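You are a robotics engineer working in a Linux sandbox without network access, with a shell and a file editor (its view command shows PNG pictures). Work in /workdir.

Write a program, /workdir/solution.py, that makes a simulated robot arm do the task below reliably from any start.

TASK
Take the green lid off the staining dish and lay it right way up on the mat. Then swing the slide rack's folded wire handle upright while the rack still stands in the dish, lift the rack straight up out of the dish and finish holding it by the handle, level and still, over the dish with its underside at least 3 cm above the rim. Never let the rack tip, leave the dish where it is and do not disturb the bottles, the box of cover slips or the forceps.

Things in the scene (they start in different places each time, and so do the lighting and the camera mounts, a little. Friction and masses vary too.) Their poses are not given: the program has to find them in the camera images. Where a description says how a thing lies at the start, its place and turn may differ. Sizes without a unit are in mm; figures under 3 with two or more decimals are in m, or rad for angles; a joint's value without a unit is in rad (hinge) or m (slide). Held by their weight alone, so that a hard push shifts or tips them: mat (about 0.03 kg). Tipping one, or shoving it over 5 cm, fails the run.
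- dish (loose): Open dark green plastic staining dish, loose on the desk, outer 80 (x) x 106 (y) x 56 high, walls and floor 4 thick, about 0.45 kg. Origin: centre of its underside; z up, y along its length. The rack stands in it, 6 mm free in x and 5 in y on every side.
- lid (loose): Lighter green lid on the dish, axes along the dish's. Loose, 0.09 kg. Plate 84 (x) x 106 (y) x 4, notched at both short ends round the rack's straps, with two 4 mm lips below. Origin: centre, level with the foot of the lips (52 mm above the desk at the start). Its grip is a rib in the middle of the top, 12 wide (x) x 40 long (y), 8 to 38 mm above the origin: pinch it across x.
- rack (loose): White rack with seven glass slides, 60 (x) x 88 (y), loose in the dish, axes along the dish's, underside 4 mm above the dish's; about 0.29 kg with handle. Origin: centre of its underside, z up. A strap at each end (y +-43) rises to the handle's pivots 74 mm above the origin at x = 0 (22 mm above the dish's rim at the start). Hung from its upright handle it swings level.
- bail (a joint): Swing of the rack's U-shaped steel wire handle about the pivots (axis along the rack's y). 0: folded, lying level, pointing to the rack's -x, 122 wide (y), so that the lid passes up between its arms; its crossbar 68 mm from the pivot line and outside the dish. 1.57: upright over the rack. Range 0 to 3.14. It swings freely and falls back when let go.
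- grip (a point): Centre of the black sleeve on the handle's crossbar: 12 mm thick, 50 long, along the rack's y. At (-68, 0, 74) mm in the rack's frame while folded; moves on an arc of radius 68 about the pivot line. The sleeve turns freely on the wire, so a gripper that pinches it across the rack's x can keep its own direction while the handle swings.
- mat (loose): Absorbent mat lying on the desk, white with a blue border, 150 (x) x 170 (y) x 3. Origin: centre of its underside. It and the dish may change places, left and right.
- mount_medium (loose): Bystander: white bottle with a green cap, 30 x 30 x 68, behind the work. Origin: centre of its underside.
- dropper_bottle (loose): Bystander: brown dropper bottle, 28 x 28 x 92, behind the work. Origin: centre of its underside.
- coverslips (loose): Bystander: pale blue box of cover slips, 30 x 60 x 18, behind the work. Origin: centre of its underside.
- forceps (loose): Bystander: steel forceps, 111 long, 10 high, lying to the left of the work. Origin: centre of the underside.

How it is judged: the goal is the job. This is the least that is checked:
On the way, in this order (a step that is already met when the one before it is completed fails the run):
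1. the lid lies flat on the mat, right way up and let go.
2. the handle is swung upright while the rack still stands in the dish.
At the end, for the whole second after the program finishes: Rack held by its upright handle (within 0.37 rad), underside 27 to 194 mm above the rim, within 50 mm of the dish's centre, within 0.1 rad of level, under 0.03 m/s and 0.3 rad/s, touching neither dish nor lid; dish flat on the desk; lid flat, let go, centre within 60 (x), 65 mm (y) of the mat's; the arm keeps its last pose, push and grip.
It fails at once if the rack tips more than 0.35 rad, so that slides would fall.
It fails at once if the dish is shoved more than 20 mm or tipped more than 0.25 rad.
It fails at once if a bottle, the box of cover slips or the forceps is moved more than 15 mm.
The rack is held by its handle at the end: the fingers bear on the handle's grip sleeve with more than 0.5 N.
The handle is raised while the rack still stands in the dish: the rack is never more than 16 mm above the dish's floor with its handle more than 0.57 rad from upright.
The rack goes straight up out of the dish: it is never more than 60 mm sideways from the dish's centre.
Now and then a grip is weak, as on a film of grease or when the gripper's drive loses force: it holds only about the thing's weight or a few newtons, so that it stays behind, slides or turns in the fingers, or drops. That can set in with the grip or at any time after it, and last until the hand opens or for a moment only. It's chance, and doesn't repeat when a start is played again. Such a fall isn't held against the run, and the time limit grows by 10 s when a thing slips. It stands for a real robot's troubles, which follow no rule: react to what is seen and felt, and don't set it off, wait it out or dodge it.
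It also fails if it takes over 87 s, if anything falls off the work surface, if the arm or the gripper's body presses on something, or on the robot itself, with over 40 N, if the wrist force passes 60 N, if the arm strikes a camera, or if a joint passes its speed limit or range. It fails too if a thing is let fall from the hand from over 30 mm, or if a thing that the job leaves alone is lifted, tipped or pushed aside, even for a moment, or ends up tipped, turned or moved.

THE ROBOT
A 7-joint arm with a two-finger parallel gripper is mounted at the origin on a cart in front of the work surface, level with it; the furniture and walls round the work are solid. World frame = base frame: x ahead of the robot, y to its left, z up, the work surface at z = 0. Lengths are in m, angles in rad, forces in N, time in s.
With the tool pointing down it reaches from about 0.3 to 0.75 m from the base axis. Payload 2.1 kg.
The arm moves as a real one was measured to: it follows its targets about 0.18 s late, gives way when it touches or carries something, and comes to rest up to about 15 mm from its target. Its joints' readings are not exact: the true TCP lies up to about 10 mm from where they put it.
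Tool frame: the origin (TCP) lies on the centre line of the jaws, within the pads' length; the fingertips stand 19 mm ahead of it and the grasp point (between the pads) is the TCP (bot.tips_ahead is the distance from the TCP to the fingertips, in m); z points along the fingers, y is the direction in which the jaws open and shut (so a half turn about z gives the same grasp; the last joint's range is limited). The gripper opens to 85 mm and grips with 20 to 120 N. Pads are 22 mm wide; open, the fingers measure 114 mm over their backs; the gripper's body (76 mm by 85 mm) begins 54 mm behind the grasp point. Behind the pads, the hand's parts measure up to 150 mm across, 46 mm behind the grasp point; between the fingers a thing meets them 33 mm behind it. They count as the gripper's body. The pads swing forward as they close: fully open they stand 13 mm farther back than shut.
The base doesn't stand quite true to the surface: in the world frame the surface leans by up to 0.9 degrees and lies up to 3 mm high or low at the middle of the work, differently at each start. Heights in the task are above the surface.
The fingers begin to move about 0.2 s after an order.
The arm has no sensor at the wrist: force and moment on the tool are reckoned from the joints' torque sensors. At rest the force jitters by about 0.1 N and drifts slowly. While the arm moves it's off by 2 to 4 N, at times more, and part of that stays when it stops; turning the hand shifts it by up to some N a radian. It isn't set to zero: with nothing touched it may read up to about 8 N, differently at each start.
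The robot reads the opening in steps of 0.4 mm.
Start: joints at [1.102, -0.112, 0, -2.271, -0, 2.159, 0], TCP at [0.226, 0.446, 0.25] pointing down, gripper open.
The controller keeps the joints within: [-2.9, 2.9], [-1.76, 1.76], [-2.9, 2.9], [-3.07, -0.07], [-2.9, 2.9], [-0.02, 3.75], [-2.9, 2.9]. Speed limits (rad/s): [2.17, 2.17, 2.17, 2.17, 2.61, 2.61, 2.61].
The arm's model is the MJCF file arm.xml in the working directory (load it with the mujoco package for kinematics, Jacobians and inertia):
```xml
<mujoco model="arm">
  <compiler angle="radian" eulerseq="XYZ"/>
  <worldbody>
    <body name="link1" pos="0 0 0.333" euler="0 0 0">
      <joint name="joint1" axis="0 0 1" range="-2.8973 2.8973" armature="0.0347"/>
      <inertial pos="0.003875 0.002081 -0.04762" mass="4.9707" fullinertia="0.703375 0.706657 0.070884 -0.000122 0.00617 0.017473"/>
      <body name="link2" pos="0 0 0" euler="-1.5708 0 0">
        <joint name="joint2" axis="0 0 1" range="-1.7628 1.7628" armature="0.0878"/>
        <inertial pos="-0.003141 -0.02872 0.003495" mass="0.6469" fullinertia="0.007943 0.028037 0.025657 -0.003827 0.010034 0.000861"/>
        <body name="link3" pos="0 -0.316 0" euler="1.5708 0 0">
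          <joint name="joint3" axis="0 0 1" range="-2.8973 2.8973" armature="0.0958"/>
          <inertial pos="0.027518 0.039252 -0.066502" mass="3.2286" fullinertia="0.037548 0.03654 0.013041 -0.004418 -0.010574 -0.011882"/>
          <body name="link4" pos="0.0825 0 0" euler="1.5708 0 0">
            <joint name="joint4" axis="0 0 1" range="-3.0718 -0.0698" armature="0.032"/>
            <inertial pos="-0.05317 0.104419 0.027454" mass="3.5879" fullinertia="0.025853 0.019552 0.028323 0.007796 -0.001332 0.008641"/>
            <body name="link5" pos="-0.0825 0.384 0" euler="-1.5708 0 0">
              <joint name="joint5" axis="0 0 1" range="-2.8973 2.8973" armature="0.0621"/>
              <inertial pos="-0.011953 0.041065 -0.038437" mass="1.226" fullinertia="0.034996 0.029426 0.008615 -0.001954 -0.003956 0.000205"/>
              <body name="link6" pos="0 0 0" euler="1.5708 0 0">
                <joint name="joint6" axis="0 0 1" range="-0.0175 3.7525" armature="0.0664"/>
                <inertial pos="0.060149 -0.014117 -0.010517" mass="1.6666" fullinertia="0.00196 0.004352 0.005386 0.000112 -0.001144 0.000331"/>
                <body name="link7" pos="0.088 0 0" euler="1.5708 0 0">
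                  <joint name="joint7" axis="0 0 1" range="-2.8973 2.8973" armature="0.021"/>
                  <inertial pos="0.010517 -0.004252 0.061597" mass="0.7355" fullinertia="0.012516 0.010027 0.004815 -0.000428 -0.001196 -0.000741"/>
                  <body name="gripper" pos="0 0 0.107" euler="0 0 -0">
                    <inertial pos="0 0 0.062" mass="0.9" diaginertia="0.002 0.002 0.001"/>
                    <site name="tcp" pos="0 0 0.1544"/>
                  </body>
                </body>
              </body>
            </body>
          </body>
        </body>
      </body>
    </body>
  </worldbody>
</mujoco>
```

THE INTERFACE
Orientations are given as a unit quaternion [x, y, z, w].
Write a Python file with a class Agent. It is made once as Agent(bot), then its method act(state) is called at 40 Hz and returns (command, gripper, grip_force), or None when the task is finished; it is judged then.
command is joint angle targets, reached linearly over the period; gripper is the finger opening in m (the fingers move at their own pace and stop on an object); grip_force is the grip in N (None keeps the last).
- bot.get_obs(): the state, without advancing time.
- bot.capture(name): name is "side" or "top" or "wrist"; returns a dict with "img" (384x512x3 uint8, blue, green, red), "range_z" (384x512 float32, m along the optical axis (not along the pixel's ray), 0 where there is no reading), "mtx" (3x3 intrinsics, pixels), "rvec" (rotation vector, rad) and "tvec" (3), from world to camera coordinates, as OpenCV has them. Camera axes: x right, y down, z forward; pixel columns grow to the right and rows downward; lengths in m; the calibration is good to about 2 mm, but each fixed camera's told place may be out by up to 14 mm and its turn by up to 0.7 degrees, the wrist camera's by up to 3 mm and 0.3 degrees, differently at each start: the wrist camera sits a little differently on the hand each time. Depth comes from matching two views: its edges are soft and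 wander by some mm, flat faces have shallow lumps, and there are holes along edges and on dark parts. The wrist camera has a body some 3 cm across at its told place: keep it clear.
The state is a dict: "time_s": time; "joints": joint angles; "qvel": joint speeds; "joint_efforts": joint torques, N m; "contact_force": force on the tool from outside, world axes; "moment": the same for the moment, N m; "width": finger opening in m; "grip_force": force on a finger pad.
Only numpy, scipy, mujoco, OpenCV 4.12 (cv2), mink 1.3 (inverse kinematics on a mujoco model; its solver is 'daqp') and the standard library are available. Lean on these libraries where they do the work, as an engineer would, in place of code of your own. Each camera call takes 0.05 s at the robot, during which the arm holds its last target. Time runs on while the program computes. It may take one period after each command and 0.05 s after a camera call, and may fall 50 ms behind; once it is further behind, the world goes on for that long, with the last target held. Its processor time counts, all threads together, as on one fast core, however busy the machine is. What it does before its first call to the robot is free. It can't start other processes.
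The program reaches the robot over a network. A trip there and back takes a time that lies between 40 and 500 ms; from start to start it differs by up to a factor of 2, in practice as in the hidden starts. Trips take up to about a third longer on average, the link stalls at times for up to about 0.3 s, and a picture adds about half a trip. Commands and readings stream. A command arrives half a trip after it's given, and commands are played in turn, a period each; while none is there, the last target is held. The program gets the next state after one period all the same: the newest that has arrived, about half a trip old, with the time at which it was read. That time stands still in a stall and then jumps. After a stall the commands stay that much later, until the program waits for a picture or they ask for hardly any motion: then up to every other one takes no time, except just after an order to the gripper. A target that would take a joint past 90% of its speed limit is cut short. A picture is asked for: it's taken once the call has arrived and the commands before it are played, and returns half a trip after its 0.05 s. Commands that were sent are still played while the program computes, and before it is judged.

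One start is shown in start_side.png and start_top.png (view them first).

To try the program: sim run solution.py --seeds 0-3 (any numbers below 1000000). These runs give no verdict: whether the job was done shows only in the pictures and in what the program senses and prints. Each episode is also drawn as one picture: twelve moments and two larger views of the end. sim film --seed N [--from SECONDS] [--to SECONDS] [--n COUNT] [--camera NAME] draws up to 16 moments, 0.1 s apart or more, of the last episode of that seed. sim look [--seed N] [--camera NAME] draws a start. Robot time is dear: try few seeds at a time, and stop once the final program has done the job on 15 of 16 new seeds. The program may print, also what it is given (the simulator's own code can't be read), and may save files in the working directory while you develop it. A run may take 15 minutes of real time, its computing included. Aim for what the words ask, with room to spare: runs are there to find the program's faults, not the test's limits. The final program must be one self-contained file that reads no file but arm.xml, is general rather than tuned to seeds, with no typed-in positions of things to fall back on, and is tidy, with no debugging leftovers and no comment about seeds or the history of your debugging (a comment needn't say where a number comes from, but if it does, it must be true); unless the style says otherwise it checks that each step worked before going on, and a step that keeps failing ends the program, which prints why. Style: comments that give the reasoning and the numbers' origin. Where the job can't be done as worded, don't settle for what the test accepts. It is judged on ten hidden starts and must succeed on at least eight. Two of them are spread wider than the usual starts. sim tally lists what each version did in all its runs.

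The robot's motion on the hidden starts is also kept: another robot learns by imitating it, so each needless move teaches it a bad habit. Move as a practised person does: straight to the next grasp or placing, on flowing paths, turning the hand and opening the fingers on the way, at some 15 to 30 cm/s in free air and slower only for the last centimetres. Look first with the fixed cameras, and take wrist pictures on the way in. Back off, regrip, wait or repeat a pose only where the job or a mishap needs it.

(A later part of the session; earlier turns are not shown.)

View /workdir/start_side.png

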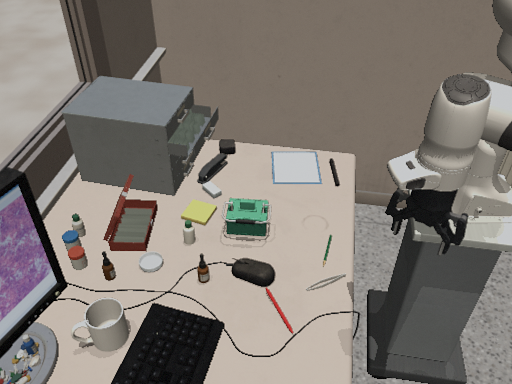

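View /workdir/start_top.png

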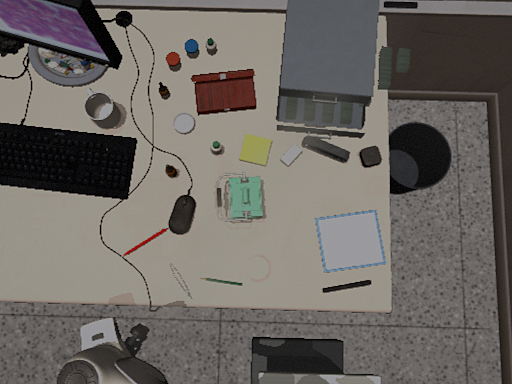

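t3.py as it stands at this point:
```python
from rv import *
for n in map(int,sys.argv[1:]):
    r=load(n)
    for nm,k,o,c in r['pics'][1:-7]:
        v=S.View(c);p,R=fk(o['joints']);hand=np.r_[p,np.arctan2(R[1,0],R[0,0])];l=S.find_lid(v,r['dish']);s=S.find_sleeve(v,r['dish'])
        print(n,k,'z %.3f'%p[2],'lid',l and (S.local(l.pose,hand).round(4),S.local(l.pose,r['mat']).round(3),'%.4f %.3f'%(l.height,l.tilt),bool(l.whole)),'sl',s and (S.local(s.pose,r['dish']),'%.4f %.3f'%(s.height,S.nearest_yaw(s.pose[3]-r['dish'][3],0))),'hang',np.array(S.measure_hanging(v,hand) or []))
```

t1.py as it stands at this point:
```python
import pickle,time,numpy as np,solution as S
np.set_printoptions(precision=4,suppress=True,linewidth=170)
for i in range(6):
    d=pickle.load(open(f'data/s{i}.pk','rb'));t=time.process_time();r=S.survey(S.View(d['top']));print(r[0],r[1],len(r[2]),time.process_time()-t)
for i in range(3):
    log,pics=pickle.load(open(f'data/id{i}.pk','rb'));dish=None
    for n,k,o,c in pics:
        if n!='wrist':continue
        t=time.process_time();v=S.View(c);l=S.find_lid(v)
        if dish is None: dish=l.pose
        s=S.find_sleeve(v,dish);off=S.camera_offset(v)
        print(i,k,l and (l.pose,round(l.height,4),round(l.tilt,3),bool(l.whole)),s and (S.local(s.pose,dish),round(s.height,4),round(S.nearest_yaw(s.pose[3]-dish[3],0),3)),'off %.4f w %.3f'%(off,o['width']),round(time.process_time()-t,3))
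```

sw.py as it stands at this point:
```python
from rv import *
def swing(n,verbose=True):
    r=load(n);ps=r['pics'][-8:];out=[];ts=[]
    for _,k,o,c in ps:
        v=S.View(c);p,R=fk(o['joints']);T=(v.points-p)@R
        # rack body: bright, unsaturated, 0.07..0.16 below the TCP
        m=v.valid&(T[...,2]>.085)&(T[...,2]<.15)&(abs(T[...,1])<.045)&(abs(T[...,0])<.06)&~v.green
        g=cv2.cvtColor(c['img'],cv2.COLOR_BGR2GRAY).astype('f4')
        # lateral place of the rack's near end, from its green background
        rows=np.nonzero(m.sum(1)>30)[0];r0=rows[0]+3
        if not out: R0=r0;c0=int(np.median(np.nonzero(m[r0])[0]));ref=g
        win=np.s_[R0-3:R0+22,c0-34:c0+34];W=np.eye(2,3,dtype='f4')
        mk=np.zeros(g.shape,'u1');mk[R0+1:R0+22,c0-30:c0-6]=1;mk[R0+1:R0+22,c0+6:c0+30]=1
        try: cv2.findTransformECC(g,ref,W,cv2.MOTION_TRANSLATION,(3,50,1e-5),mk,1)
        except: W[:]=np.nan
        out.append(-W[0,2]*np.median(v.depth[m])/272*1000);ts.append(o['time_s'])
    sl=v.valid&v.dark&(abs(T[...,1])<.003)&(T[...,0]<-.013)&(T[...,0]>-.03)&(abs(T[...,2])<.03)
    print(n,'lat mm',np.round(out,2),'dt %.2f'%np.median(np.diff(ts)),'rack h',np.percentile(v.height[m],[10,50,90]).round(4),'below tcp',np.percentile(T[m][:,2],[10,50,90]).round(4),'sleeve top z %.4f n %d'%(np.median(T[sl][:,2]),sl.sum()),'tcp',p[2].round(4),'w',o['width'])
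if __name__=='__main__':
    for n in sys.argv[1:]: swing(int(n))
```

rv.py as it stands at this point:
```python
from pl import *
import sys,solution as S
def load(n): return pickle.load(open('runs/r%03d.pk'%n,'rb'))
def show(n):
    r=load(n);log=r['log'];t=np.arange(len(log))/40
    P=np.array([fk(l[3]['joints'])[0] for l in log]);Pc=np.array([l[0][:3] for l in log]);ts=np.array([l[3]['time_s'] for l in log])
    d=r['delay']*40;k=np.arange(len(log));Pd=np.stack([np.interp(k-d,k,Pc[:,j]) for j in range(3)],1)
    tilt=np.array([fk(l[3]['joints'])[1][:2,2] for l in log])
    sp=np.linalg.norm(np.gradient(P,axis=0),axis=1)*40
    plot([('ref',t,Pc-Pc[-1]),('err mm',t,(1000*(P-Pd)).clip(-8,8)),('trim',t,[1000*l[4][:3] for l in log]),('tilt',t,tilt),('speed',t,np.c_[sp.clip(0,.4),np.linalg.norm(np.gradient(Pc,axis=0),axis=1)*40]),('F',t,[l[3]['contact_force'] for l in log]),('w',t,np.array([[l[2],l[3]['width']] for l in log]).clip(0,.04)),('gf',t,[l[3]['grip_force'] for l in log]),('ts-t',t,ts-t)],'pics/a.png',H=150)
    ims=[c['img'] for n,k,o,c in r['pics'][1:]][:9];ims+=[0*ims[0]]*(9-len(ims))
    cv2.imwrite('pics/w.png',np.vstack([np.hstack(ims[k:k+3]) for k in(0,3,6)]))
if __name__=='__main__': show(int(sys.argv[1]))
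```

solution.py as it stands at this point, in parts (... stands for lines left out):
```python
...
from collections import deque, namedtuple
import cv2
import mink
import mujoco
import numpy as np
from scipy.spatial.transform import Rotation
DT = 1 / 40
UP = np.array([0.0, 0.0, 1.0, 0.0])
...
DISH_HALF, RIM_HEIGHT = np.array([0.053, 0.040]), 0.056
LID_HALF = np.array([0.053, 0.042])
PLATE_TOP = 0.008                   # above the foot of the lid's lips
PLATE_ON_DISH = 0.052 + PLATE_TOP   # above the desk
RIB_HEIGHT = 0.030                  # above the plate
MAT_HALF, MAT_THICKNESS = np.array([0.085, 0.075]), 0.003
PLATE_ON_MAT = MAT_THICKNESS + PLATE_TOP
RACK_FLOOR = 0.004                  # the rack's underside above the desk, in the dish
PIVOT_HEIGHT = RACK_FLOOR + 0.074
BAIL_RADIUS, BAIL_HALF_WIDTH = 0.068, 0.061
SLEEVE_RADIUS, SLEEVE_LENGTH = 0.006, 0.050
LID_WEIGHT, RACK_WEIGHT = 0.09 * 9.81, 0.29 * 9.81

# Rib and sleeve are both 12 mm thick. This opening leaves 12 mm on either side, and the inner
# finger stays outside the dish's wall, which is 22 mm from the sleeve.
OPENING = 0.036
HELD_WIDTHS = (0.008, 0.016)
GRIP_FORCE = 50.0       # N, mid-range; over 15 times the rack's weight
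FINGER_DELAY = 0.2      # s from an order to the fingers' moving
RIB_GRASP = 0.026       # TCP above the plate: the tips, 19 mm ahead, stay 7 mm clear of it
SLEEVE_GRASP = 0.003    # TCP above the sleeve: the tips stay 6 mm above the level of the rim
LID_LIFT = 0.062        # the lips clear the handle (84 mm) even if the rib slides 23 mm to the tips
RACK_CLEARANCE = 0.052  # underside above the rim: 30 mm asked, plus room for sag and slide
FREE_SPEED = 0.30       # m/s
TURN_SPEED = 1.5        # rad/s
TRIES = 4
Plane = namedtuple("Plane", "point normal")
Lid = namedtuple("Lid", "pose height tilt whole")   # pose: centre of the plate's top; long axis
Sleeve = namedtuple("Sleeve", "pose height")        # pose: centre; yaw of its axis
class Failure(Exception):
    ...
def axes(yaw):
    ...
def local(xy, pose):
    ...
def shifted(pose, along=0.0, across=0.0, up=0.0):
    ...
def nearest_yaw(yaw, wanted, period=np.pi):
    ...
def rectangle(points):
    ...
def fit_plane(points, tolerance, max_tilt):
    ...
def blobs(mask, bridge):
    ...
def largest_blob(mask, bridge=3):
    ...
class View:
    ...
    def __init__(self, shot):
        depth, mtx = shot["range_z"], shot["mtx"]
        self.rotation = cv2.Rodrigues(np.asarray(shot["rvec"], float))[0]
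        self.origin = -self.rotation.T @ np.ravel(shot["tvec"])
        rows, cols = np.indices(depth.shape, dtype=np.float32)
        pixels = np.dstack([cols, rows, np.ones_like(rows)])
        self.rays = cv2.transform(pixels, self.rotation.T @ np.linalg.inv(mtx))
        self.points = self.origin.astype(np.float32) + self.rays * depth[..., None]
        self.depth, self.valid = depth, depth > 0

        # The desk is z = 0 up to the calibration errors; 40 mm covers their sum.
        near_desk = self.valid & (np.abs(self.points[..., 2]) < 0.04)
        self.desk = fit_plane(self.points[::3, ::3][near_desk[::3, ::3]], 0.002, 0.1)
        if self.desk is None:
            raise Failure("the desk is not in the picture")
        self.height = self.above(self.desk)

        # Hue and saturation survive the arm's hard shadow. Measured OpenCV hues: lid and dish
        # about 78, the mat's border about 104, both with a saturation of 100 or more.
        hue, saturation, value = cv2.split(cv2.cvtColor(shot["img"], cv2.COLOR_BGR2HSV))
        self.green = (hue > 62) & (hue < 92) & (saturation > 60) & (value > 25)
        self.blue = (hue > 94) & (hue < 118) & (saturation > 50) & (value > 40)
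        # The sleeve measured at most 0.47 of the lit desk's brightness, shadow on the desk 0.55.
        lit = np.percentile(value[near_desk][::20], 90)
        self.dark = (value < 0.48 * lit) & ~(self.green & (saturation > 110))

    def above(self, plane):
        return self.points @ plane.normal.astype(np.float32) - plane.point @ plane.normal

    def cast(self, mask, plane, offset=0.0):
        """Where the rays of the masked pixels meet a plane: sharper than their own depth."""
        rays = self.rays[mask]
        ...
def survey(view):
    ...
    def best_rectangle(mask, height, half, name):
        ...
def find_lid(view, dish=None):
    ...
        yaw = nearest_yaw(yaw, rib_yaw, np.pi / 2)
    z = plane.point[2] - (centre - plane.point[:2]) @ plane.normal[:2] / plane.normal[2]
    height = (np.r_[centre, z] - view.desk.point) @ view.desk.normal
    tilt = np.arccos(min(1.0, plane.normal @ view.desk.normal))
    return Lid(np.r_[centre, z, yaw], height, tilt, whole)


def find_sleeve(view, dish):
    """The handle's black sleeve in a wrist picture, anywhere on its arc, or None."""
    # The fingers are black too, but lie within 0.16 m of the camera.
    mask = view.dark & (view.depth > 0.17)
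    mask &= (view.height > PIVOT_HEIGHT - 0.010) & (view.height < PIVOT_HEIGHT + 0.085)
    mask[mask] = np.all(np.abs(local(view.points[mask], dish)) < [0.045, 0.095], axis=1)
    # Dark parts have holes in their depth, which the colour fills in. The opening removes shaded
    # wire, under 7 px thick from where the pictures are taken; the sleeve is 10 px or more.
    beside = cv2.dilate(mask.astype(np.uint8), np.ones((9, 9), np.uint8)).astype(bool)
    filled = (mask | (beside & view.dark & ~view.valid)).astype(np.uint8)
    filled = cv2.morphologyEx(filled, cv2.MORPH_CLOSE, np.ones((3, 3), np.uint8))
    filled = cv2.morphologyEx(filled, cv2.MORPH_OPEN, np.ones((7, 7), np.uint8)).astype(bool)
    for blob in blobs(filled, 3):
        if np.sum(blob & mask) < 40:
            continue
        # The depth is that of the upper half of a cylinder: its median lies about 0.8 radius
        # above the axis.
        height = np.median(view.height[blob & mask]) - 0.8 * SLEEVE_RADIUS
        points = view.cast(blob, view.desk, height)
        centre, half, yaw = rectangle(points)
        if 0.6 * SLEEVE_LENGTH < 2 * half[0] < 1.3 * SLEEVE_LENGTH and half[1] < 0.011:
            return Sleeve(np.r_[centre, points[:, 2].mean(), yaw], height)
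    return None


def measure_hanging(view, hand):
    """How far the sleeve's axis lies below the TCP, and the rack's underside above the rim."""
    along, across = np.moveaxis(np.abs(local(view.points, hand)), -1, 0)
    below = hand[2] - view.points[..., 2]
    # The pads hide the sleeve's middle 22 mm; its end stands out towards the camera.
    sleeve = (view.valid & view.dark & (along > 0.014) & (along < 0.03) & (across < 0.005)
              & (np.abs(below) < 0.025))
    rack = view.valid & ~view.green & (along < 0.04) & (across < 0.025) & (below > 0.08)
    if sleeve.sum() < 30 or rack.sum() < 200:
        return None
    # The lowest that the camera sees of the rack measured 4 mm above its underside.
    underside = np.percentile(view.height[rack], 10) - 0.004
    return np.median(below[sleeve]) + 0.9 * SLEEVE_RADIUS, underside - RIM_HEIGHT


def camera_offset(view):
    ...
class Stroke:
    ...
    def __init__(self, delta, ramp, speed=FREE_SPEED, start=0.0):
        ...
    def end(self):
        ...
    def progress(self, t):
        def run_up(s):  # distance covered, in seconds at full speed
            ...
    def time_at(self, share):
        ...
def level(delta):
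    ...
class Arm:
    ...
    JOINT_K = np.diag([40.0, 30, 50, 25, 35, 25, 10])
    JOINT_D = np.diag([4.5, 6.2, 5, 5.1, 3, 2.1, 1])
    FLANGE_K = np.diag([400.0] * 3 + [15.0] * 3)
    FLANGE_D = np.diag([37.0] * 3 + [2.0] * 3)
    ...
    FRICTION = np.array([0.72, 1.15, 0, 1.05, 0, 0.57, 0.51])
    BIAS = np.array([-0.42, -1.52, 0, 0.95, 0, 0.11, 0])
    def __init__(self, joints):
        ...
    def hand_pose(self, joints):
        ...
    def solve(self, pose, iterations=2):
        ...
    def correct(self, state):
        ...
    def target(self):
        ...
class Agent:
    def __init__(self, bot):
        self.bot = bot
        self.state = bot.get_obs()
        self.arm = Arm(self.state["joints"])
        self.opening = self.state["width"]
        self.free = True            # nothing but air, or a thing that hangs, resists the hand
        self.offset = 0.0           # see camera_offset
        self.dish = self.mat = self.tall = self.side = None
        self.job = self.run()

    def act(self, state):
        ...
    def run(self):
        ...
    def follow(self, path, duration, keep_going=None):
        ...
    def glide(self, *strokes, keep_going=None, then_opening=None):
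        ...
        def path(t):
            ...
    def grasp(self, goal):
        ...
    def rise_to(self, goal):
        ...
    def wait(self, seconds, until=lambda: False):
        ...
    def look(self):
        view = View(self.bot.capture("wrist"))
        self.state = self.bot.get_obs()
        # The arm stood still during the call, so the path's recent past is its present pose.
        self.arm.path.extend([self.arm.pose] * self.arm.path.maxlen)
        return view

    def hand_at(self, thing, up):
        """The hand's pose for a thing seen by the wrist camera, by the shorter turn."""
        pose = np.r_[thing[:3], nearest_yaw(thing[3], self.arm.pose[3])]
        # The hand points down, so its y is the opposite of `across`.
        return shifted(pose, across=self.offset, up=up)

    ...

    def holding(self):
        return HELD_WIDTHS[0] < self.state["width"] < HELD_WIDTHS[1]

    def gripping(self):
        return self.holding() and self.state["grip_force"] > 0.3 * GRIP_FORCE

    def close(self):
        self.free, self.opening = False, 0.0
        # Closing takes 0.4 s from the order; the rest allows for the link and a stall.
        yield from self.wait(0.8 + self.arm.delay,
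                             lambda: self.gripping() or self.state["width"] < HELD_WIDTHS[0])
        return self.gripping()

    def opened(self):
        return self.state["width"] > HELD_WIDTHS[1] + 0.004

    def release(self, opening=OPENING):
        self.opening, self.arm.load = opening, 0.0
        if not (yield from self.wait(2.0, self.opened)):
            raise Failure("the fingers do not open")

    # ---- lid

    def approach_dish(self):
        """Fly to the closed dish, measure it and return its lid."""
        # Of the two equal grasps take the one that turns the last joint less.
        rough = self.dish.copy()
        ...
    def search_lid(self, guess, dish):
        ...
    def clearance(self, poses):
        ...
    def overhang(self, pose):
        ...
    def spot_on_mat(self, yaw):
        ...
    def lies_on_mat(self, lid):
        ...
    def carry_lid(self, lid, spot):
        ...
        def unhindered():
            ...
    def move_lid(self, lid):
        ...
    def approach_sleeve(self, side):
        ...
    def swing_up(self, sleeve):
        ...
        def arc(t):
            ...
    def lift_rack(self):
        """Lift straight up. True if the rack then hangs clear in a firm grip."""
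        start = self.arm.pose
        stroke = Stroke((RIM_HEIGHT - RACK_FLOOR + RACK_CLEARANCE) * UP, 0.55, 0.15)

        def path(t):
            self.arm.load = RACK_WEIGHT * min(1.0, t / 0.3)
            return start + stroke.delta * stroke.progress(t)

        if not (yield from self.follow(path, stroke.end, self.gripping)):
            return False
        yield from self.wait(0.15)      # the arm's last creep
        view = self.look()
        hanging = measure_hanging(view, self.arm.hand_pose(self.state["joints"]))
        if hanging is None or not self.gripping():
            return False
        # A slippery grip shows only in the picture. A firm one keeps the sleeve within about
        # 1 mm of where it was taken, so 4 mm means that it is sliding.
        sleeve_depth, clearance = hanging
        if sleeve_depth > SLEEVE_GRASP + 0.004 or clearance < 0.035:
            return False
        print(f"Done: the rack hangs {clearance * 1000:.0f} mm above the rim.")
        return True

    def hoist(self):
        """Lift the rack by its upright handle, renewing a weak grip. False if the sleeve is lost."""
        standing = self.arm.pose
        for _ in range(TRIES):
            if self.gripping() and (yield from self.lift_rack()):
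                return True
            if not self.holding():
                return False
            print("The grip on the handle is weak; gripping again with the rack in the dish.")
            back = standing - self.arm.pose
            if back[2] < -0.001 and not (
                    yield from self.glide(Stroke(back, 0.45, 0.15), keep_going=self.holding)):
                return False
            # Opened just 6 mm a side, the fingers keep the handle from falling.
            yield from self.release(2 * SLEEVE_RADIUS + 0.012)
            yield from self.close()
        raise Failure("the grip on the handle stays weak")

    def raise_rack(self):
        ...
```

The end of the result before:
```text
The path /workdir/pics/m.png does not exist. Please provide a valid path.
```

```bash
cd /workdir; ls -v looks | tr '\n' ' '; python - <<'E'
import cv2,numpy as np,glob,re
fs=sorted(glob.glob('looks/*'),key=lambda f:int(re.findall(r'\d+',f)[0]))[-72:]
ims=[]
for s,f in zip(range(100,172),fs):
    im=cv2.imread(f)[100:280,190:410].copy();cv2.putText(im,str(s),(2,175),0,.5,(0,0,255),1);ims.append(im)
cv2.imwrite('pics/m.png',np.vstack([np.hstack(ims[k:k+9]) for k in range(0,72,9)]))
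E
```

View /workdir/pics/m.png

```text
look_1.png look_2.png look_3.png look_4.png look_5.png look_6.png look_7.png look_8.png look_9.png look_10.png look_11.png look_12.png look_13.png look_14.png look_15.png look_16.png look_17.png look_18.png look_19.png look_20.png look_21.png look_22.png look_23.png look_24.png look_25.png look_26.png look_27.png look_28.png look_29.png look_30.png look_31.png look_32.png look_33.png look_34.png look_35.png look_36.png look_37.png look_38.png look_39.png look_40.png look_41.png look_42.png look_43.png look_44.png look_45.png look_46.png look_47.png look_48.png look_49.png look_50.png look_51.png look_52.png look_53.png look_54.png look_55.png look_56.png look_57.png look_58.png look_59.png look_60.png look_61.png look_62.png look_63.png look_64.png look_65.png look_66.png look_67.png look_68.png look_69.png look_70.png look_71.png look_72.png look_73.png
```

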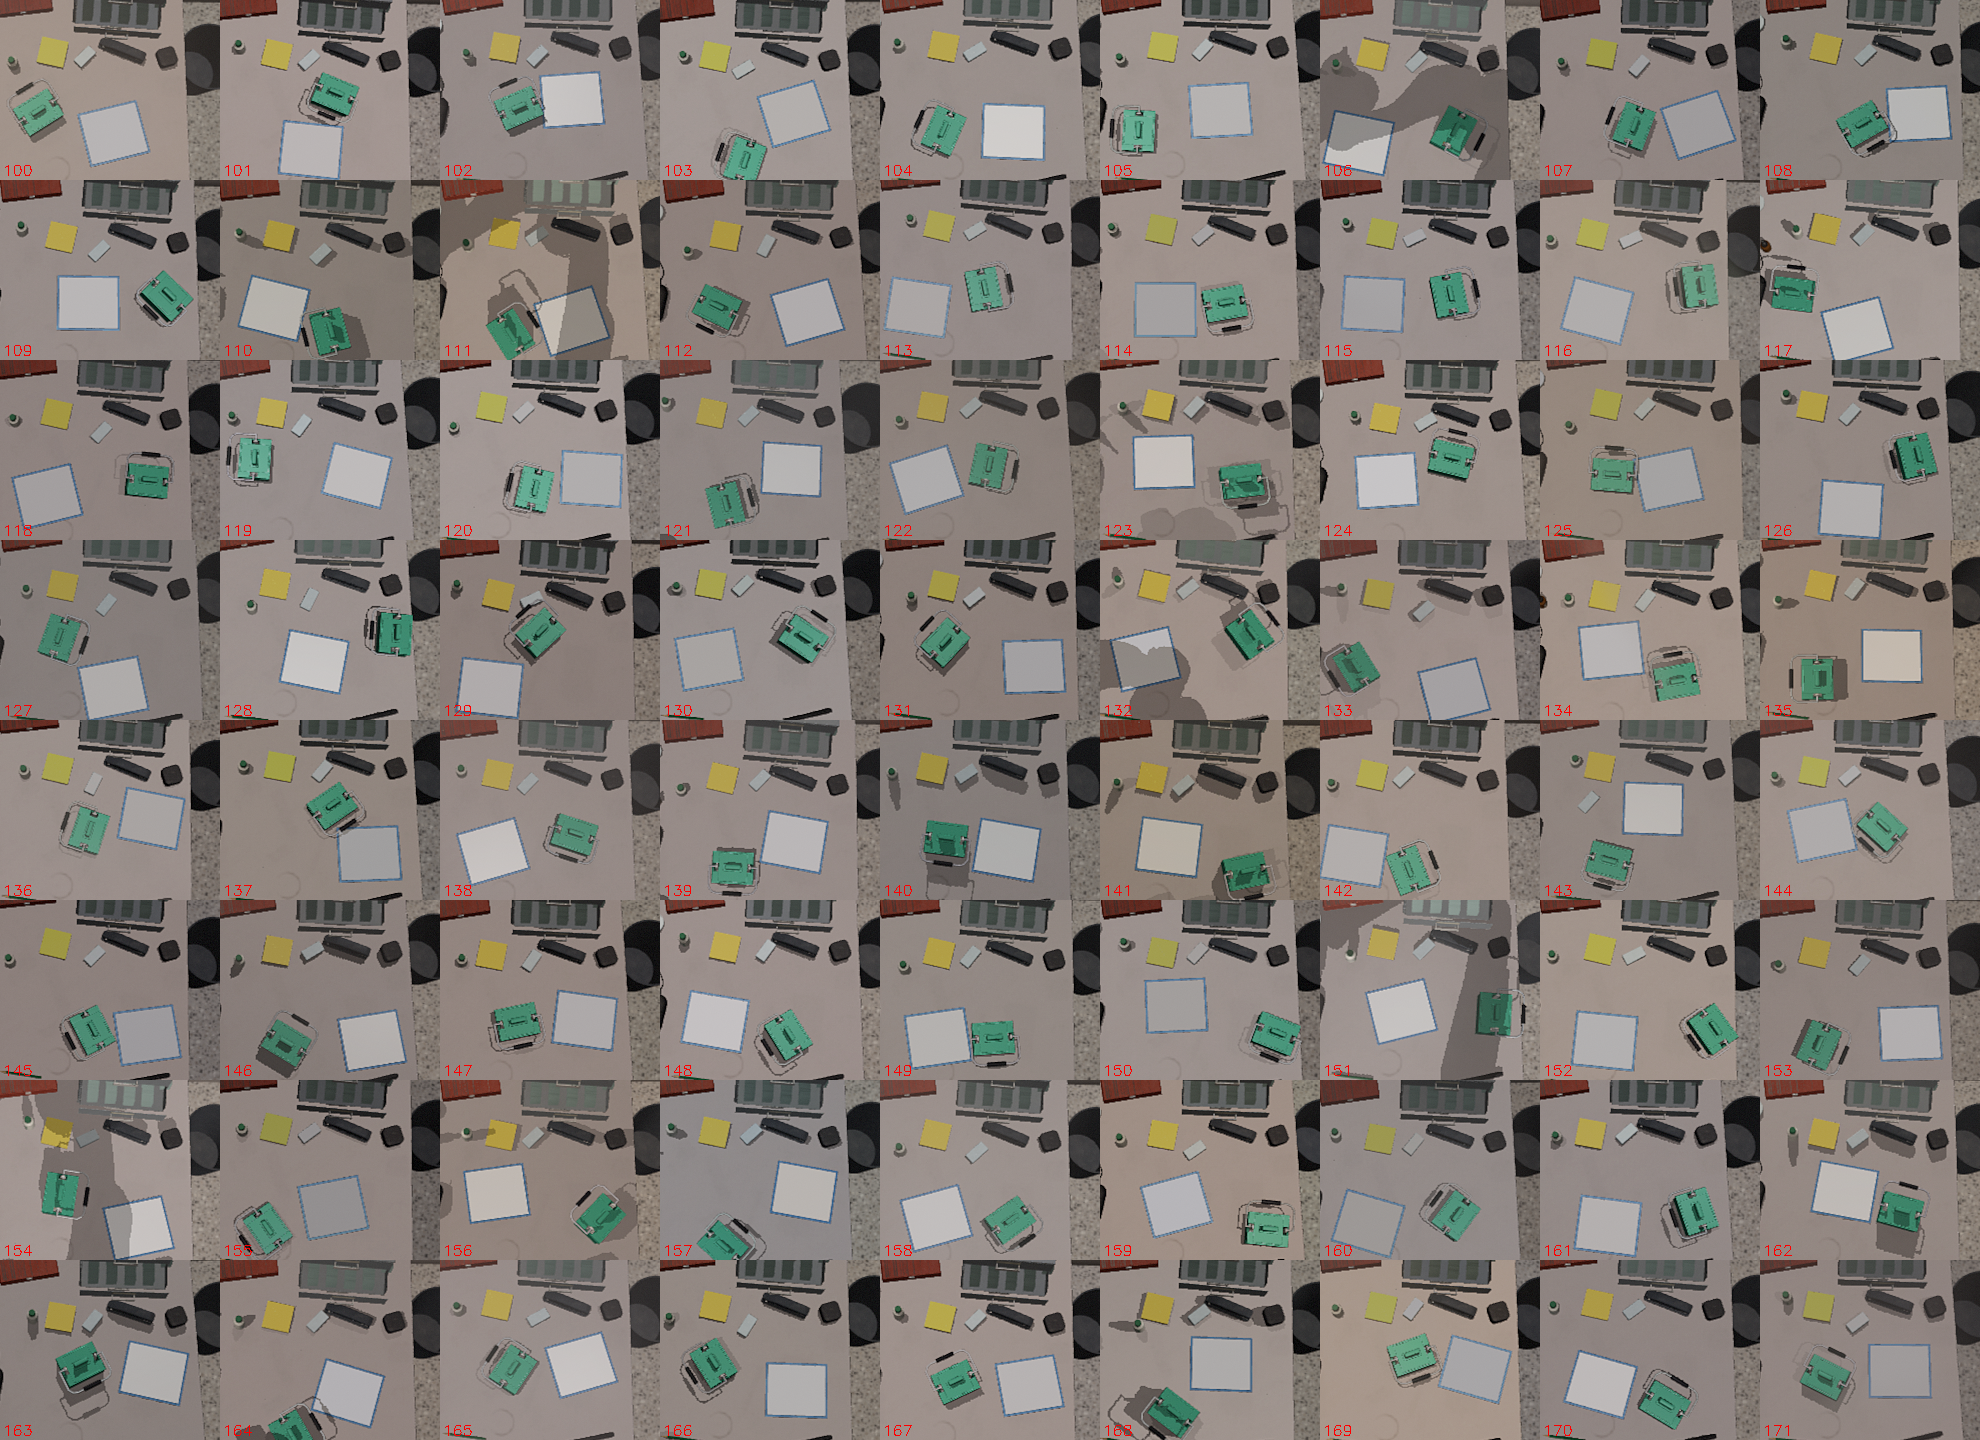

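```bash
cd /workdir; python - <<'E'
s=open('solution.py').read()
def rep(a,b):
    global s
    assert s.count(a)==1,a
    s=s.replace(a,b)
a=s.index("        # The sleeve measured at most");b=s.index("    def above(self")
s=s[:a]+'''        self.brightness = value / np.percentile(value[near_desk][::20], 90)    # 1: the lit desk

'''+s[b:]
a=s.index("def find_sleeve");b=s.index("def measure_hanging")
s=s[:a]+'''def find_sleeve(view, dish):
    """The handle's black sleeve in a wrist picture, anywhere on its arc, or None."""
    # The fingers are black too, but lie within 0.16 m of the camera.
    raised = ((view.depth > 0.17) & (view.height > PIVOT_HEIGHT - 0.010)
              & (view.height < PIVOT_HEIGHT + BAIL_RADIUS + 0.015))
    raised[raised] = np.all(np.abs(local(view.points[raised], dish)) < [0.045, 0.095], axis=1)
    # Dark parts have holes in their depth, so holes beside raised pixels count as raised.
    beside = cv2.dilate(raised.astype(np.uint8), np.ones((9, 9), np.uint8)).astype(bool)
    region = raised | (beside & ~view.valid)

    # A lit sleeve can be as bright as wire in deep shadow, so no one threshold parts the two.
    # Try several and keep the blob that comes nearest to the sleeve's size.
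    best, least_misfit = None, 0.02
    for threshold in (0.2, 0.3, 0.4, SLEEVE_BRIGHTNESS):
        mask = (region & (view.brightness < threshold)).astype(np.uint8)
        mask = cv2.morphologyEx(mask, cv2.MORPH_CLOSE, np.ones((3, 3), np.uint8))
        # From where the pictures are taken the wire is under 7 px thick, the sleeve 10 or more.
        mask = cv2.morphologyEx(mask, cv2.MORPH_OPEN, np.ones((7, 7), np.uint8)).astype(bool)
        for blob in blobs(mask, 3):
            if np.sum(blob & raised) < 40:
                continue
            # The depth is that of a cylinder's upper half, mostly 0.8 radius above the axis.
            height = np.median(view.height[blob & raised]) - 0.8 * SLEEVE_RADIUS
            points = view.cast(blob, view.desk, height)
            centre, half, yaw = rectangle(points)
            misfit = 2 * np.abs(half - [SLEEVE_LENGTH / 2, SLEEVE_RADIUS]).sum()
            # The rack has 6 mm of play; as much again is allowed for the measurements.
            radius = np.hypot(local(centre, dish)[1], height - PIVOT_HEIGHT)
            if misfit < least_misfit and abs(radius - BAIL_RADIUS) < 0.014:
                best, least_misfit = Sleeve(np.r_[centre, points[:, 2].mean(), yaw], height), misfit
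    return best


'''+s[b:]
rep("as much again is allowed for the measurements","8 mm more is allowed for the measurements")
rep('''(view.valid & view.dark & (along > 0.014) & (along < 0.03) & (across < 0.005)
              & (np.abs(below) < 0.025))''','''(view.valid & (view.brightness < SLEEVE_BRIGHTNESS) & (np.abs(below) < 0.025)
              & (along > 0.014) & (along < 0.026) & (across < 0.005))''')
rep('''
# Rib and sleeve are both''','''
SLEEVE_BRIGHTNESS = 0.5     # of the lit desk's; the sleeve measured 0.47 at most

# Rib and sleeve are both''')
rep('''        self.arm.path.extend([self.arm.pose] * self.arm.path.maxlen)
''','''        self.arm.path.extend([self.arm.pose] * self.arm.path.maxlen)
        self.normal = view.desk.normal
''')
rep('''        self.dish = self.mat''','''        self.normal = UP[:3]        # of the desk, in the last wrist picture
        self.dish = self.mat''')
rep('''        # The hand points down, so its y is the opposite of `across`.
''','''        # The hand really leans about 0.02 rad more than the joints say, and the pictures lean
        # with it: a move straight down goes along the desk's normal as they show it.
        pose[:2] += self.normal[:2] * (self.arm.pose[2] - thing[2] - up)
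        # The hand points down, so its y is the opposite of `across`.
''')
a=s.index("    def close(self):");b=s.index("    def opened(self)")
s=s[:a]+'''    def close(self):
        """Shut the fingers. False if they find nothing; a weak grip is opened and made again."""
        for _ in range(TRIES):
            self.free, self.opening = False, 0.0
            # Closing takes 0.4 s from the order; the rest allows for the link and a stall.
            yield from self.wait(0.8 + self.arm.delay, lambda: self.state["width"] < HELD_WIDTHS[1])
            # The last 4 mm and the rise of the force take under 0.1 s of the robot's time.
            due = self.state["time_s"] + 0.15
            yield from self.wait(0.6, lambda: self.gripping() or self.state["time_s"] > due)
            if self.gripping() or not self.holding():
                return self.gripping()
            print("The grip is weak; gripping again.")
            yield from self.release(LOOSE_OPENING)
        raise Failure("the grip stays weak")

'''+s[b:]
rep('''            # Opened just 6 mm a side, the fingers keep the handle from falling.
            yield from self.release(2 * SLEEVE_RADIUS + 0.012)
''','''            yield from self.release(LOOSE_OPENING)
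''')
rep('''HELD_WIDTHS = (0.008, 0.016)
''','''LOOSE_OPENING = 0.024   # lets go, yet keeps an upright handle from falling
HELD_WIDTHS = (0.008, 0.016)    # the readings on rib and sleeve were 10 to 12 mm
''')
open('solution.py','w').write(s)
E
python t3.py 0 1 2 3 4 5 6 7 8 | sed 's/array//g;s/lid.*sl /sl /' | grep -v 'None hang \[\]'; OMP_NUM_THREADS=1 python t1.py | sed 's/np.float64//g;s/array//g' | cut -d')' -f4- | tail -27 | awk '{print}' | cut -c1-110
python - <<'E'
import cv2,numpy as np,glob,solution as S
R=[]
for f in glob.glob('looks/*'):
    if f.endswith('_1.png'):continue
    h,s,v=cv2.split(cv2.cvtColor(cv2.imread(f),cv2.COLOR_BGR2HSV));w=np.zeros(h.shape,bool);w[135:305,160:430]=1
    o=[]
    for m in(w&(h>62)&(h<92)&(s>60)&(v>25),w&(h>94)&(h<118)&(s>50)&(v>40)):
        b=S.largest_blob(m,5);o+=list(2*S.rectangle(np.argwhere(b))[1])+[np.percentile(s[b],80),np.median(h[b])]
    R.append(o)
print(np.percentile(R,[0,5,50,95,100],axis=0).round(1))
E
```

```text
0 93 z 0.160 sl (([ 0.0016, -0.068 ]), '0.0776 -0.004') hang []
0 304 z 0.142 sl (([-0.0001, -0.0677]), '0.0781 -0.012') hang []
0 488 z 0.255 sl None hang [0.0019 0.0527]
1 86 z 0.159 sl (([0.0023, 0.0678]), '0.0781 0.004') hang []
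1 242 z 0.208 sl (([0.0018, 0.0663]), '0.0777 0.004') hang []
1 459 z 0.147 sl (([0.0049, 0.064 ]), '0.0781 -0.009') hang []
1 644 z 0.261 sl None hang [0.0033 0.0515]
2 102 z 0.160 sl (([0.0041, 0.0685]), '0.0778 0.012') hang []
2 266 z 0.209 sl (([0.0041, 0.0667]), '0.0774 0.029') hang []
2 485 z 0.145 sl (([0.004 , 0.0681]), '0.0779 -0.012') hang []
2 672 z 0.260 sl None hang [0.0023 0.0526]
3 101 z 0.160 sl (([0.0011, 0.069 ]), '0.0775 0.009') hang []
3 298 z 0.143 sl (([0.0017, 0.0703]), '0.0778 0.018') hang []
3 449 z 0.256 sl None hang [0.0027 0.0529]
4 79 z 0.159 sl (([ 0.0013, -0.0682]), '0.0780 -0.010') hang []
4 279 z 0.145 sl (([-0.0006, -0.0672]), '0.0782 -0.016') hang []
4 429 z 0.259 sl None hang [0.003 0.052]
5 95 z 0.159 sl (([ 0.0024, -0.069 ]), '0.0777 0.012') hang []
5 290 z 0.147 sl (([ 0.0015, -0.0698]), '0.0785 0.019') hang []
5 441 z 0.262 sl None hang [0.003  0.0528]
6 109 z 0.160 sl (([0.0024, 0.0673]), '0.0780 0.007') hang []
6 266 z 0.210 sl (([0.0029, 0.0665]), '0.0781 0.022') hang []
6 488 z 0.138 sl (([0.0021, 0.0666]), '0.0782 -0.002') hang []
6 638 z 0.254 sl None hang [0.0028 0.0543]
7 77 z 0.159 sl (([ 0.0026, -0.0674]), '0.0777 -0.004') hang []
7 277 z 0.146 sl (([ 0.002 , -0.0676]), '0.0780 -0.001') hang []
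7 427 z 0.259 sl None hang [0.0043 0.0504]
8 108 z 0.160 sl (([ 0.0029, -0.0678]), '0.0783 0.005') hang []
8 331 z 0.142 sl (([ 0.0012, -0.0697]), '0.0782 0.001') hang []
8 379 z 0.222 sl (([ 0.003 , -0.0695]), '0.0778 0.002') hang []
8 550 z 0.255 sl None hang [0.0051 0.0504]
, True) (([0.0027, 0.0673]), (0.078), (0.004)) off 0.0000 w 0.085 0.02
, True) (([0.0027, 0.0675]), (0.0779), (-0.002)) off 0.0000 w 0.085 0.018
, True) (([0.003 , 0.0684]), (0.0779), (-0.016)) off -0.0013 w 0.045 0.017
, True) (([0.0034, 0.0695]), (0.0781), (0.005)) off -0.0013 w 0.045 0.019
, True) (([0.003 , 0.0681]), (0.078), (-0.004)) off -0.0011 w 0.012 0.017
, True) (([0.0045, 0.0683]), (0.078), (0.01)) off -0.0012 w 0.040 0.018
, True) (([0.0048, 0.0695]), (0.0782), (0.008)) off -0.0012 w 0.040 0.019
, True) (([0.0031, 0.0655]), (0.0778), (0.017)) off -0.0002 w 0.000 0.015
, True) (([0.0005, 0.0685]), (0.0788), (-0.002)) off 0.0000 w 0.085 0.016
, True) (([ 0.0017, -0.0674]), (0.0778), (-0.014)) off 0.0000 w 0.085 0.016
, True) (([ 0.0015, -0.0678]), (0.0781), (0.001)) off 0.0000 w 0.085 0.015
, True) (([ 0.0013, -0.0672]), (0.0778), (0.006)) off -0.0004 w 0.045 0.017
, True) (([ 0.0012, -0.0665]), (0.0776), (0.006)) off -0.0005 w 0.045 0.019
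, True) (([ 0.0016, -0.0673]), (0.078), (0.009)) off -0.0008 w 0.012 0.017
, True) (([ 0.0025, -0.0668]), (0.0772), (0.01)) off -0.0005 w 0.040 0.018
, True) (([ 0.0024, -0.0657]), (0.0774), (0.008)) off -0.0005 w 0.040 0.018
, True) (([ 0.0011, -0.0688]), (0.0773), (-0.008)) off -0.0002 w 0.000 0.015
, True) (([ 0.001 , -0.0677]), (0.0773), (0.004)) off 0.0000 w 0.085 0.016
, True) (([-0.0039, -0.0692]), (0.0777), (0.007)) off 0.0000 w 0.085 0.016
, True) (([-0.0034, -0.0693]), (0.0776), (0.014)) off 0.0000 w 0.085 0.016
, True) (([ 0.006 , -0.0698]), (0.0777), (0.009)) off 0.0018 w 0.045 0.017
, True) (([ 0.008 , -0.0702]), (0.078), (0.028)) off 0.0019 w 0.045 0.018
, True) (([-0.0037, -0.0691]), (0.0777), (0.03)) off 0.0013 w 0.012 0.016
, True) (([-0.0045, -0.0704]), (0.0779), (0.002)) off 0.0017 w 0.040 0.019
, False) (([-0.0037, -0.071 ]), (0.0779), (0.013)) off 0.0018 w 0.040 0.018
, True) (([-0.0034, -0.068 ]), (0.0777), (0.023)) off 0.0003 w 0.000 0.014
, True) (([-0.002 , -0.0684]), (0.0772), (0.013)) off 0.0000 w 0.085 0.015
[[ 40.   30.   92.   75.   60.   52.4  92.6 103. ]
 [ 40.6  31.5 105.6  76.   61.1  53.   98.6 104. ]
 [ 41.6  32.2 127.   79.   62.   54.3 128.  105. ]
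 [ 42.8  34.6 152.   80.   63.3  55.7 154.  106. ]
 [ 43.4  35.2 154.   81.   64.   56.  163.  107. ]]
```

```bash
cd /workdir; python - <<'E'
s=open('solution.py').read()
s=s.replace("""keeps the sleeve within about
        # 1 mm of where it was taken, so 4 mm means that it is sliding.""","""has the sleeve within about
        # 2 mm of where it was aimed, so 6 mm means that it is sliding.""").replace("SLEEVE_GRASP + 0.004","SLEEVE_GRASP + 0.006")
open('solution.py','w').write(s)
E
(cat solution.py wrap.txt; echo BURST=7) > dev.py; sim run dev.py --seeds 124,129,132,111,108,117,157,151 | grep -v drawn; sim tally | tail -2
```

```text
seed 124: ran (16.13 s)
  peaks (forces smoothed over 0.04 s; joint_speed as a share of its limit): {'wrist_N': 16.02, 'joint_speed': 0.32}
  printed:
    Done: the rack hangs 51 mm above the rim.
    runs/r011.pk done at 12.8417 dish [6.31995022e-01 6.29977137e-03 4.46109373e-04 1.31670865e+00] mat [5.86812377e-01 1.78803146e-01 4.46109373e-04 1.62026838e+00] delay 0.24170000000000003
seed 129: ran (14.76 s)
  peaks (forces smoothed over 0.04 s; joint_speed as a share of its limit): {'wrist_N': 4.8, 'joint_speed': 0.54}
  printed:
    Done: the rack hangs 53 mm above the rim.
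    runs/r010.pk done at 12.15 dish [ 0.64562553  0.06538936  0.00660304 -0.80466287] mat [0.50237656 0.19145461 0.00660304 1.49479224] delay 0.19169999999999998
seed 132: ran (15.92 s)
  peaks (forces smoothed over 0.04 s; joint_speed as a share of its limit): {'wrist_N': 5.4, 'joint_speed': 0.33}
  printed:
    Done: the rack hangs 51 mm above the rim.
    runs/r012.pk done at 13.275 dish [ 0.62010676 -0.08069302  0.0094681   0.64995598] mat [0.55216098 0.1965191  0.0094681  1.835364  ] delay 0.18330000000000002
seed 111: ran (14.43 s)
  peaks (forces smoothed over 0.04 s; joint_speed as a share of its limit): {'wrist_N': 5.41, 'joint_speed': 0.33}
  printed:
    Done: the rack hangs 52 mm above the rim.
    runs/r009.pk done at 11.5833 dish [0.47710863 0.17586765 0.00839222 0.56833795] mat [0.51040363 0.01039781 0.00839222 1.84340928] delay 0.2167
seed 108: ran (14.52 s)
  peaks (forces smoothed over 0.04 s; joint_speed as a share of its limit): {'wrist_N': 6.41, 'joint_speed': 0.35}
  printed:
    Done: the rack hangs 50 mm above the rim.
    runs/r014.pk done at 11.7917 dish [ 0.54411483  0.0803265   0.00373111 -1.03377835] mat [ 0.58317167 -0.07786092  0.00373111  1.64443107] delay 0.2
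seed 117: ran (14.05 s)
  peaks (forces smoothed over 0.04 s; joint_speed as a share of its limit): {'wrist_N': 5.25, 'joint_speed': 0.54}
  printed:
    Done: the rack hangs 53 mm above the rim.
    runs/r013.pk done at 11.4917 dish [0.56585395 0.2627584  0.00496263 1.47916255] mat [0.47521999 0.09152034 0.00496263 1.84888913] delay 0.18330000000000002
seed 157: ran (19.48 s)
  peaks (forces smoothed over 0.04 s; joint_speed as a share of its limit): {'wrist_N': 6.01, 'joint_speed': 0.3}
  printed:
    The grip on the lid failed; looking for it.
    Done: the rack hangs 52 mm above the rim.
    runs/r016.pk done at 16.3417 dish [4.39632386e-01 1.59568414e-01 5.80185827e-04 8.52871613e-01] mat [ 5.88827282e-01 -6.70768395e-02  5.80185827e-04  1.38658614e+00] delay 0.22499999999999998
seed 151: ran (16.35 s)
  peaks (forces smoothed over 0.04 s; joint_speed as a share of its limit): {'wrist_N': 7.55, 'joint_speed': 0.32}
  printed:
    Done: the rack hangs 54 mm above the rim.
    runs/r015.pk done at 13.3833 dish [ 0.55418622 -0.11737862  0.00377443 -0.08244015] mat [0.56637549 0.12266813 0.00377443 1.81957069] delay 0.22499999999999998
8 run
version 5, dev.py: 8 runs, on seeds 108,111,117,124,129,132,151,157; peak wrist force 16 N, highest fall 0 mm, largest shift of a thing to be left alone 0 mm
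The program as it stands hasn't run.
```

```bash
cd /workdir; python t3.py 9 10 11 12 13 14 15 16| sed 's/array//g' | cut -c1-190; python sw.py 9 10 11 12 13 14 15 16 | cut -c1-80; python rv.py 11; sim film --seed 124 --from 7.5 --to 11.5 --n 12
```

View /workdir/pics/a.png

```text
9 74 z 0.160 lid (([-0.0006,  0.0087]), ([ 0.168, -0.014]), '0.0595 0.003', True) sl (([ 0.0027, -0.0686]), '0.0771 -0.012') hang []
9 218 z 0.045 lid (([0.0014, 0.0009]), ([-0.   , -0.002]), '0.0109 0.001', True) sl None hang []
9 265 z 0.148 lid (([-0.0676, -0.092 ]), ([ 0.   , -0.006]), '0.0109 0.002', True) sl (([ 0.001 , -0.0695]), '0.0777 -0.021') hang []
9 416 z 0.263 lid (([-0.0519, -0.158 ]), ([ 0.001, -0.009]), '0.0109 0.004', True) sl None hang [0.0039 0.0519]
10 98 z 0.159 lid (([0.0037, 0.0069]), ([-0.116, -0.153]), '0.0597 0.003', True) sl (([0.0013, 0.068 ]), '0.0774 0.014') hang []
10 238 z 0.041 lid (([ 0.0015, -0.0019]), ([-0.001, -0.001]), '0.0111 0.006', True) sl None hang []
10 297 z 0.146 lid None sl (([0.0016, 0.0678]), '0.0776 -0.002') hang []
10 447 z 0.261 lid (([-0.1714, -0.0176]), ([-0.015, -0.012]), '0.0108 0.005', False) sl None hang [0.0032 0.0531]
11 103 z 0.159 lid (([-0.0183,  0.0071]), ([-0.174, -0.037]), '0.0603 0.002', True) sl (([ 0.002 , -0.0684]), '0.0782 -0.007') hang []
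11 249 z 0.036 lid (([0.0019, 0.0003]), ([ 0.003, -0.001]), '0.0110 0.004', True) sl None hang []
11 307 z 0.140 lid None sl (([ 0.0015, -0.0675]), '0.0782 -0.007') hang []
11 459 z 0.252 lid (([0.1346, 0.0854]), ([-0.019,  0.003]), '0.0111 0.018', False) sl None hang [0.0018 0.0509]
12 111 z 0.159 lid (([-0.0156,  0.0024]), ([-0.285,  0.007]), '0.0598 0.004', True) sl (([ 0.0005, -0.0674]), '0.0780 0.009') hang []
12 264 z 0.044 lid (([0.0007, 0.0017]), ([ 0.003, -0.002]), '0.0110 0.004', True) sl None hang []
12 340 z 0.149 lid None sl (([-0.0012, -0.0676]), '0.0780 0.003') hang []
12 491 z 0.263 lid (([0.1138, 0.2525]), ([-0.007, -0.001]), '0.0108 0.003', True) sl None hang [0.0038 0.0513]
13 72 z 0.159 lid (([-0.023 , -0.0169]), ([ 0.14 , -0.134]), '0.0598 0.003', True) sl (([ 0.0011, -0.0681]), '0.0776 0.001') hang []
13 214 z 0.040 lid (([0.0022, 0.0021]), ([0.002, 0.   ]), '0.0111 0.004', True) sl None hang []
13 276 z 0.144 lid None sl (([-0.0008, -0.0679]), '0.0779 0.001') hang []
13 425 z 0.259 lid (([-0.1701,  0.0675]), ([ 0.005, -0.008]), '0.0110 0.006', False) sl None hang [0.0037 0.0527]
14 90 z 0.160 lid (([-0.0135,  0.0108]), ([0.161, 0.027]), '0.0600 0.001', True) sl (([ 0.0024, -0.0692]), '0.0778 0.017') hang []
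14 232 z 0.040 lid (([ 0.0014, -0.0002]), ([-0.002, -0.002]), '0.0110 0.003', True) sl None hang []
14 281 z 0.145 lid None sl (([ 0.0019, -0.0693]), '0.0780 0.011') hang []
14 431 z 0.256 lid None sl None hang [0.0032 0.0503]
15 108 z 0.160 lid (([ 0.0024, -0.0158]), ([-0.23,  0.07]), '0.0602 0.003', True) sl (([ 0.0044, -0.0665]), '0.0784 -0.062') hang []
15 256 z 0.039 lid (([ 0.0024, -0.0017]), ([-0.001, -0.004]), '0.0108 0.002', True) sl None hang []
15 327 z 0.144 lid None sl (([ 0.0018, -0.0681]), '0.0783 -0.012') hang []
15 478 z 0.259 lid (([-0.0014,  0.2287]), ([-0.009, -0.003]), '0.0109 0.001', True) sl None hang [0.0029 0.0536]
16 72 z 0.161 lid (([0.0077, 0.0018]), ([0.196, 0.188]), '0.0602 0.004', True) sl (([ 0.0023, -0.0671]), '0.0780 -0.006') hang []
16 225 z 0.210 lid (([-0.0173, -0.004 ]), ([0.197, 0.187]), '0.0602 0.002', True) sl (([ 0.0022, -0.068 ]), '0.0782 -0.008') hang []
16 384 z 0.037 lid (([ 0.0034, -0.0025]), ([ 0.001, -0.005]), '0.0110 0.005', True) sl None hang []
16 442 z 0.141 lid (([-0.0666, -0.1909]), ([ 0.017, -0.005]), '0.0109 0.003', False) sl (([ 0.0007, -0.0676]), '0.0784 0.000') hang []
16 593 z 0.255 lid (([-0.0616, -0.2705]), ([ 0.006, -0.01 ]), '0.0110 0.004', True) sl None hang [0.0027 0.0524]
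picture: /workdir/pics/part_0_124.png
Traceback (most recent call last):
  File "/workdir/sw.py", line 20, in <module>
    for n in sys.argv[1:]: swing(int(n))
                           ~~~~~^^^^^^^^
  File "/workdir/sw.py", line 17, in swing
    sl=v.valid&v.dark&(abs(T[...,1])<.003)&(T[...,0]<-.013)&(T[...,0]>-.03)&(abs(T[...,2])<.03)
               ^^^^^^
AttributeError: 'View' object has no attribute 'dark'
```

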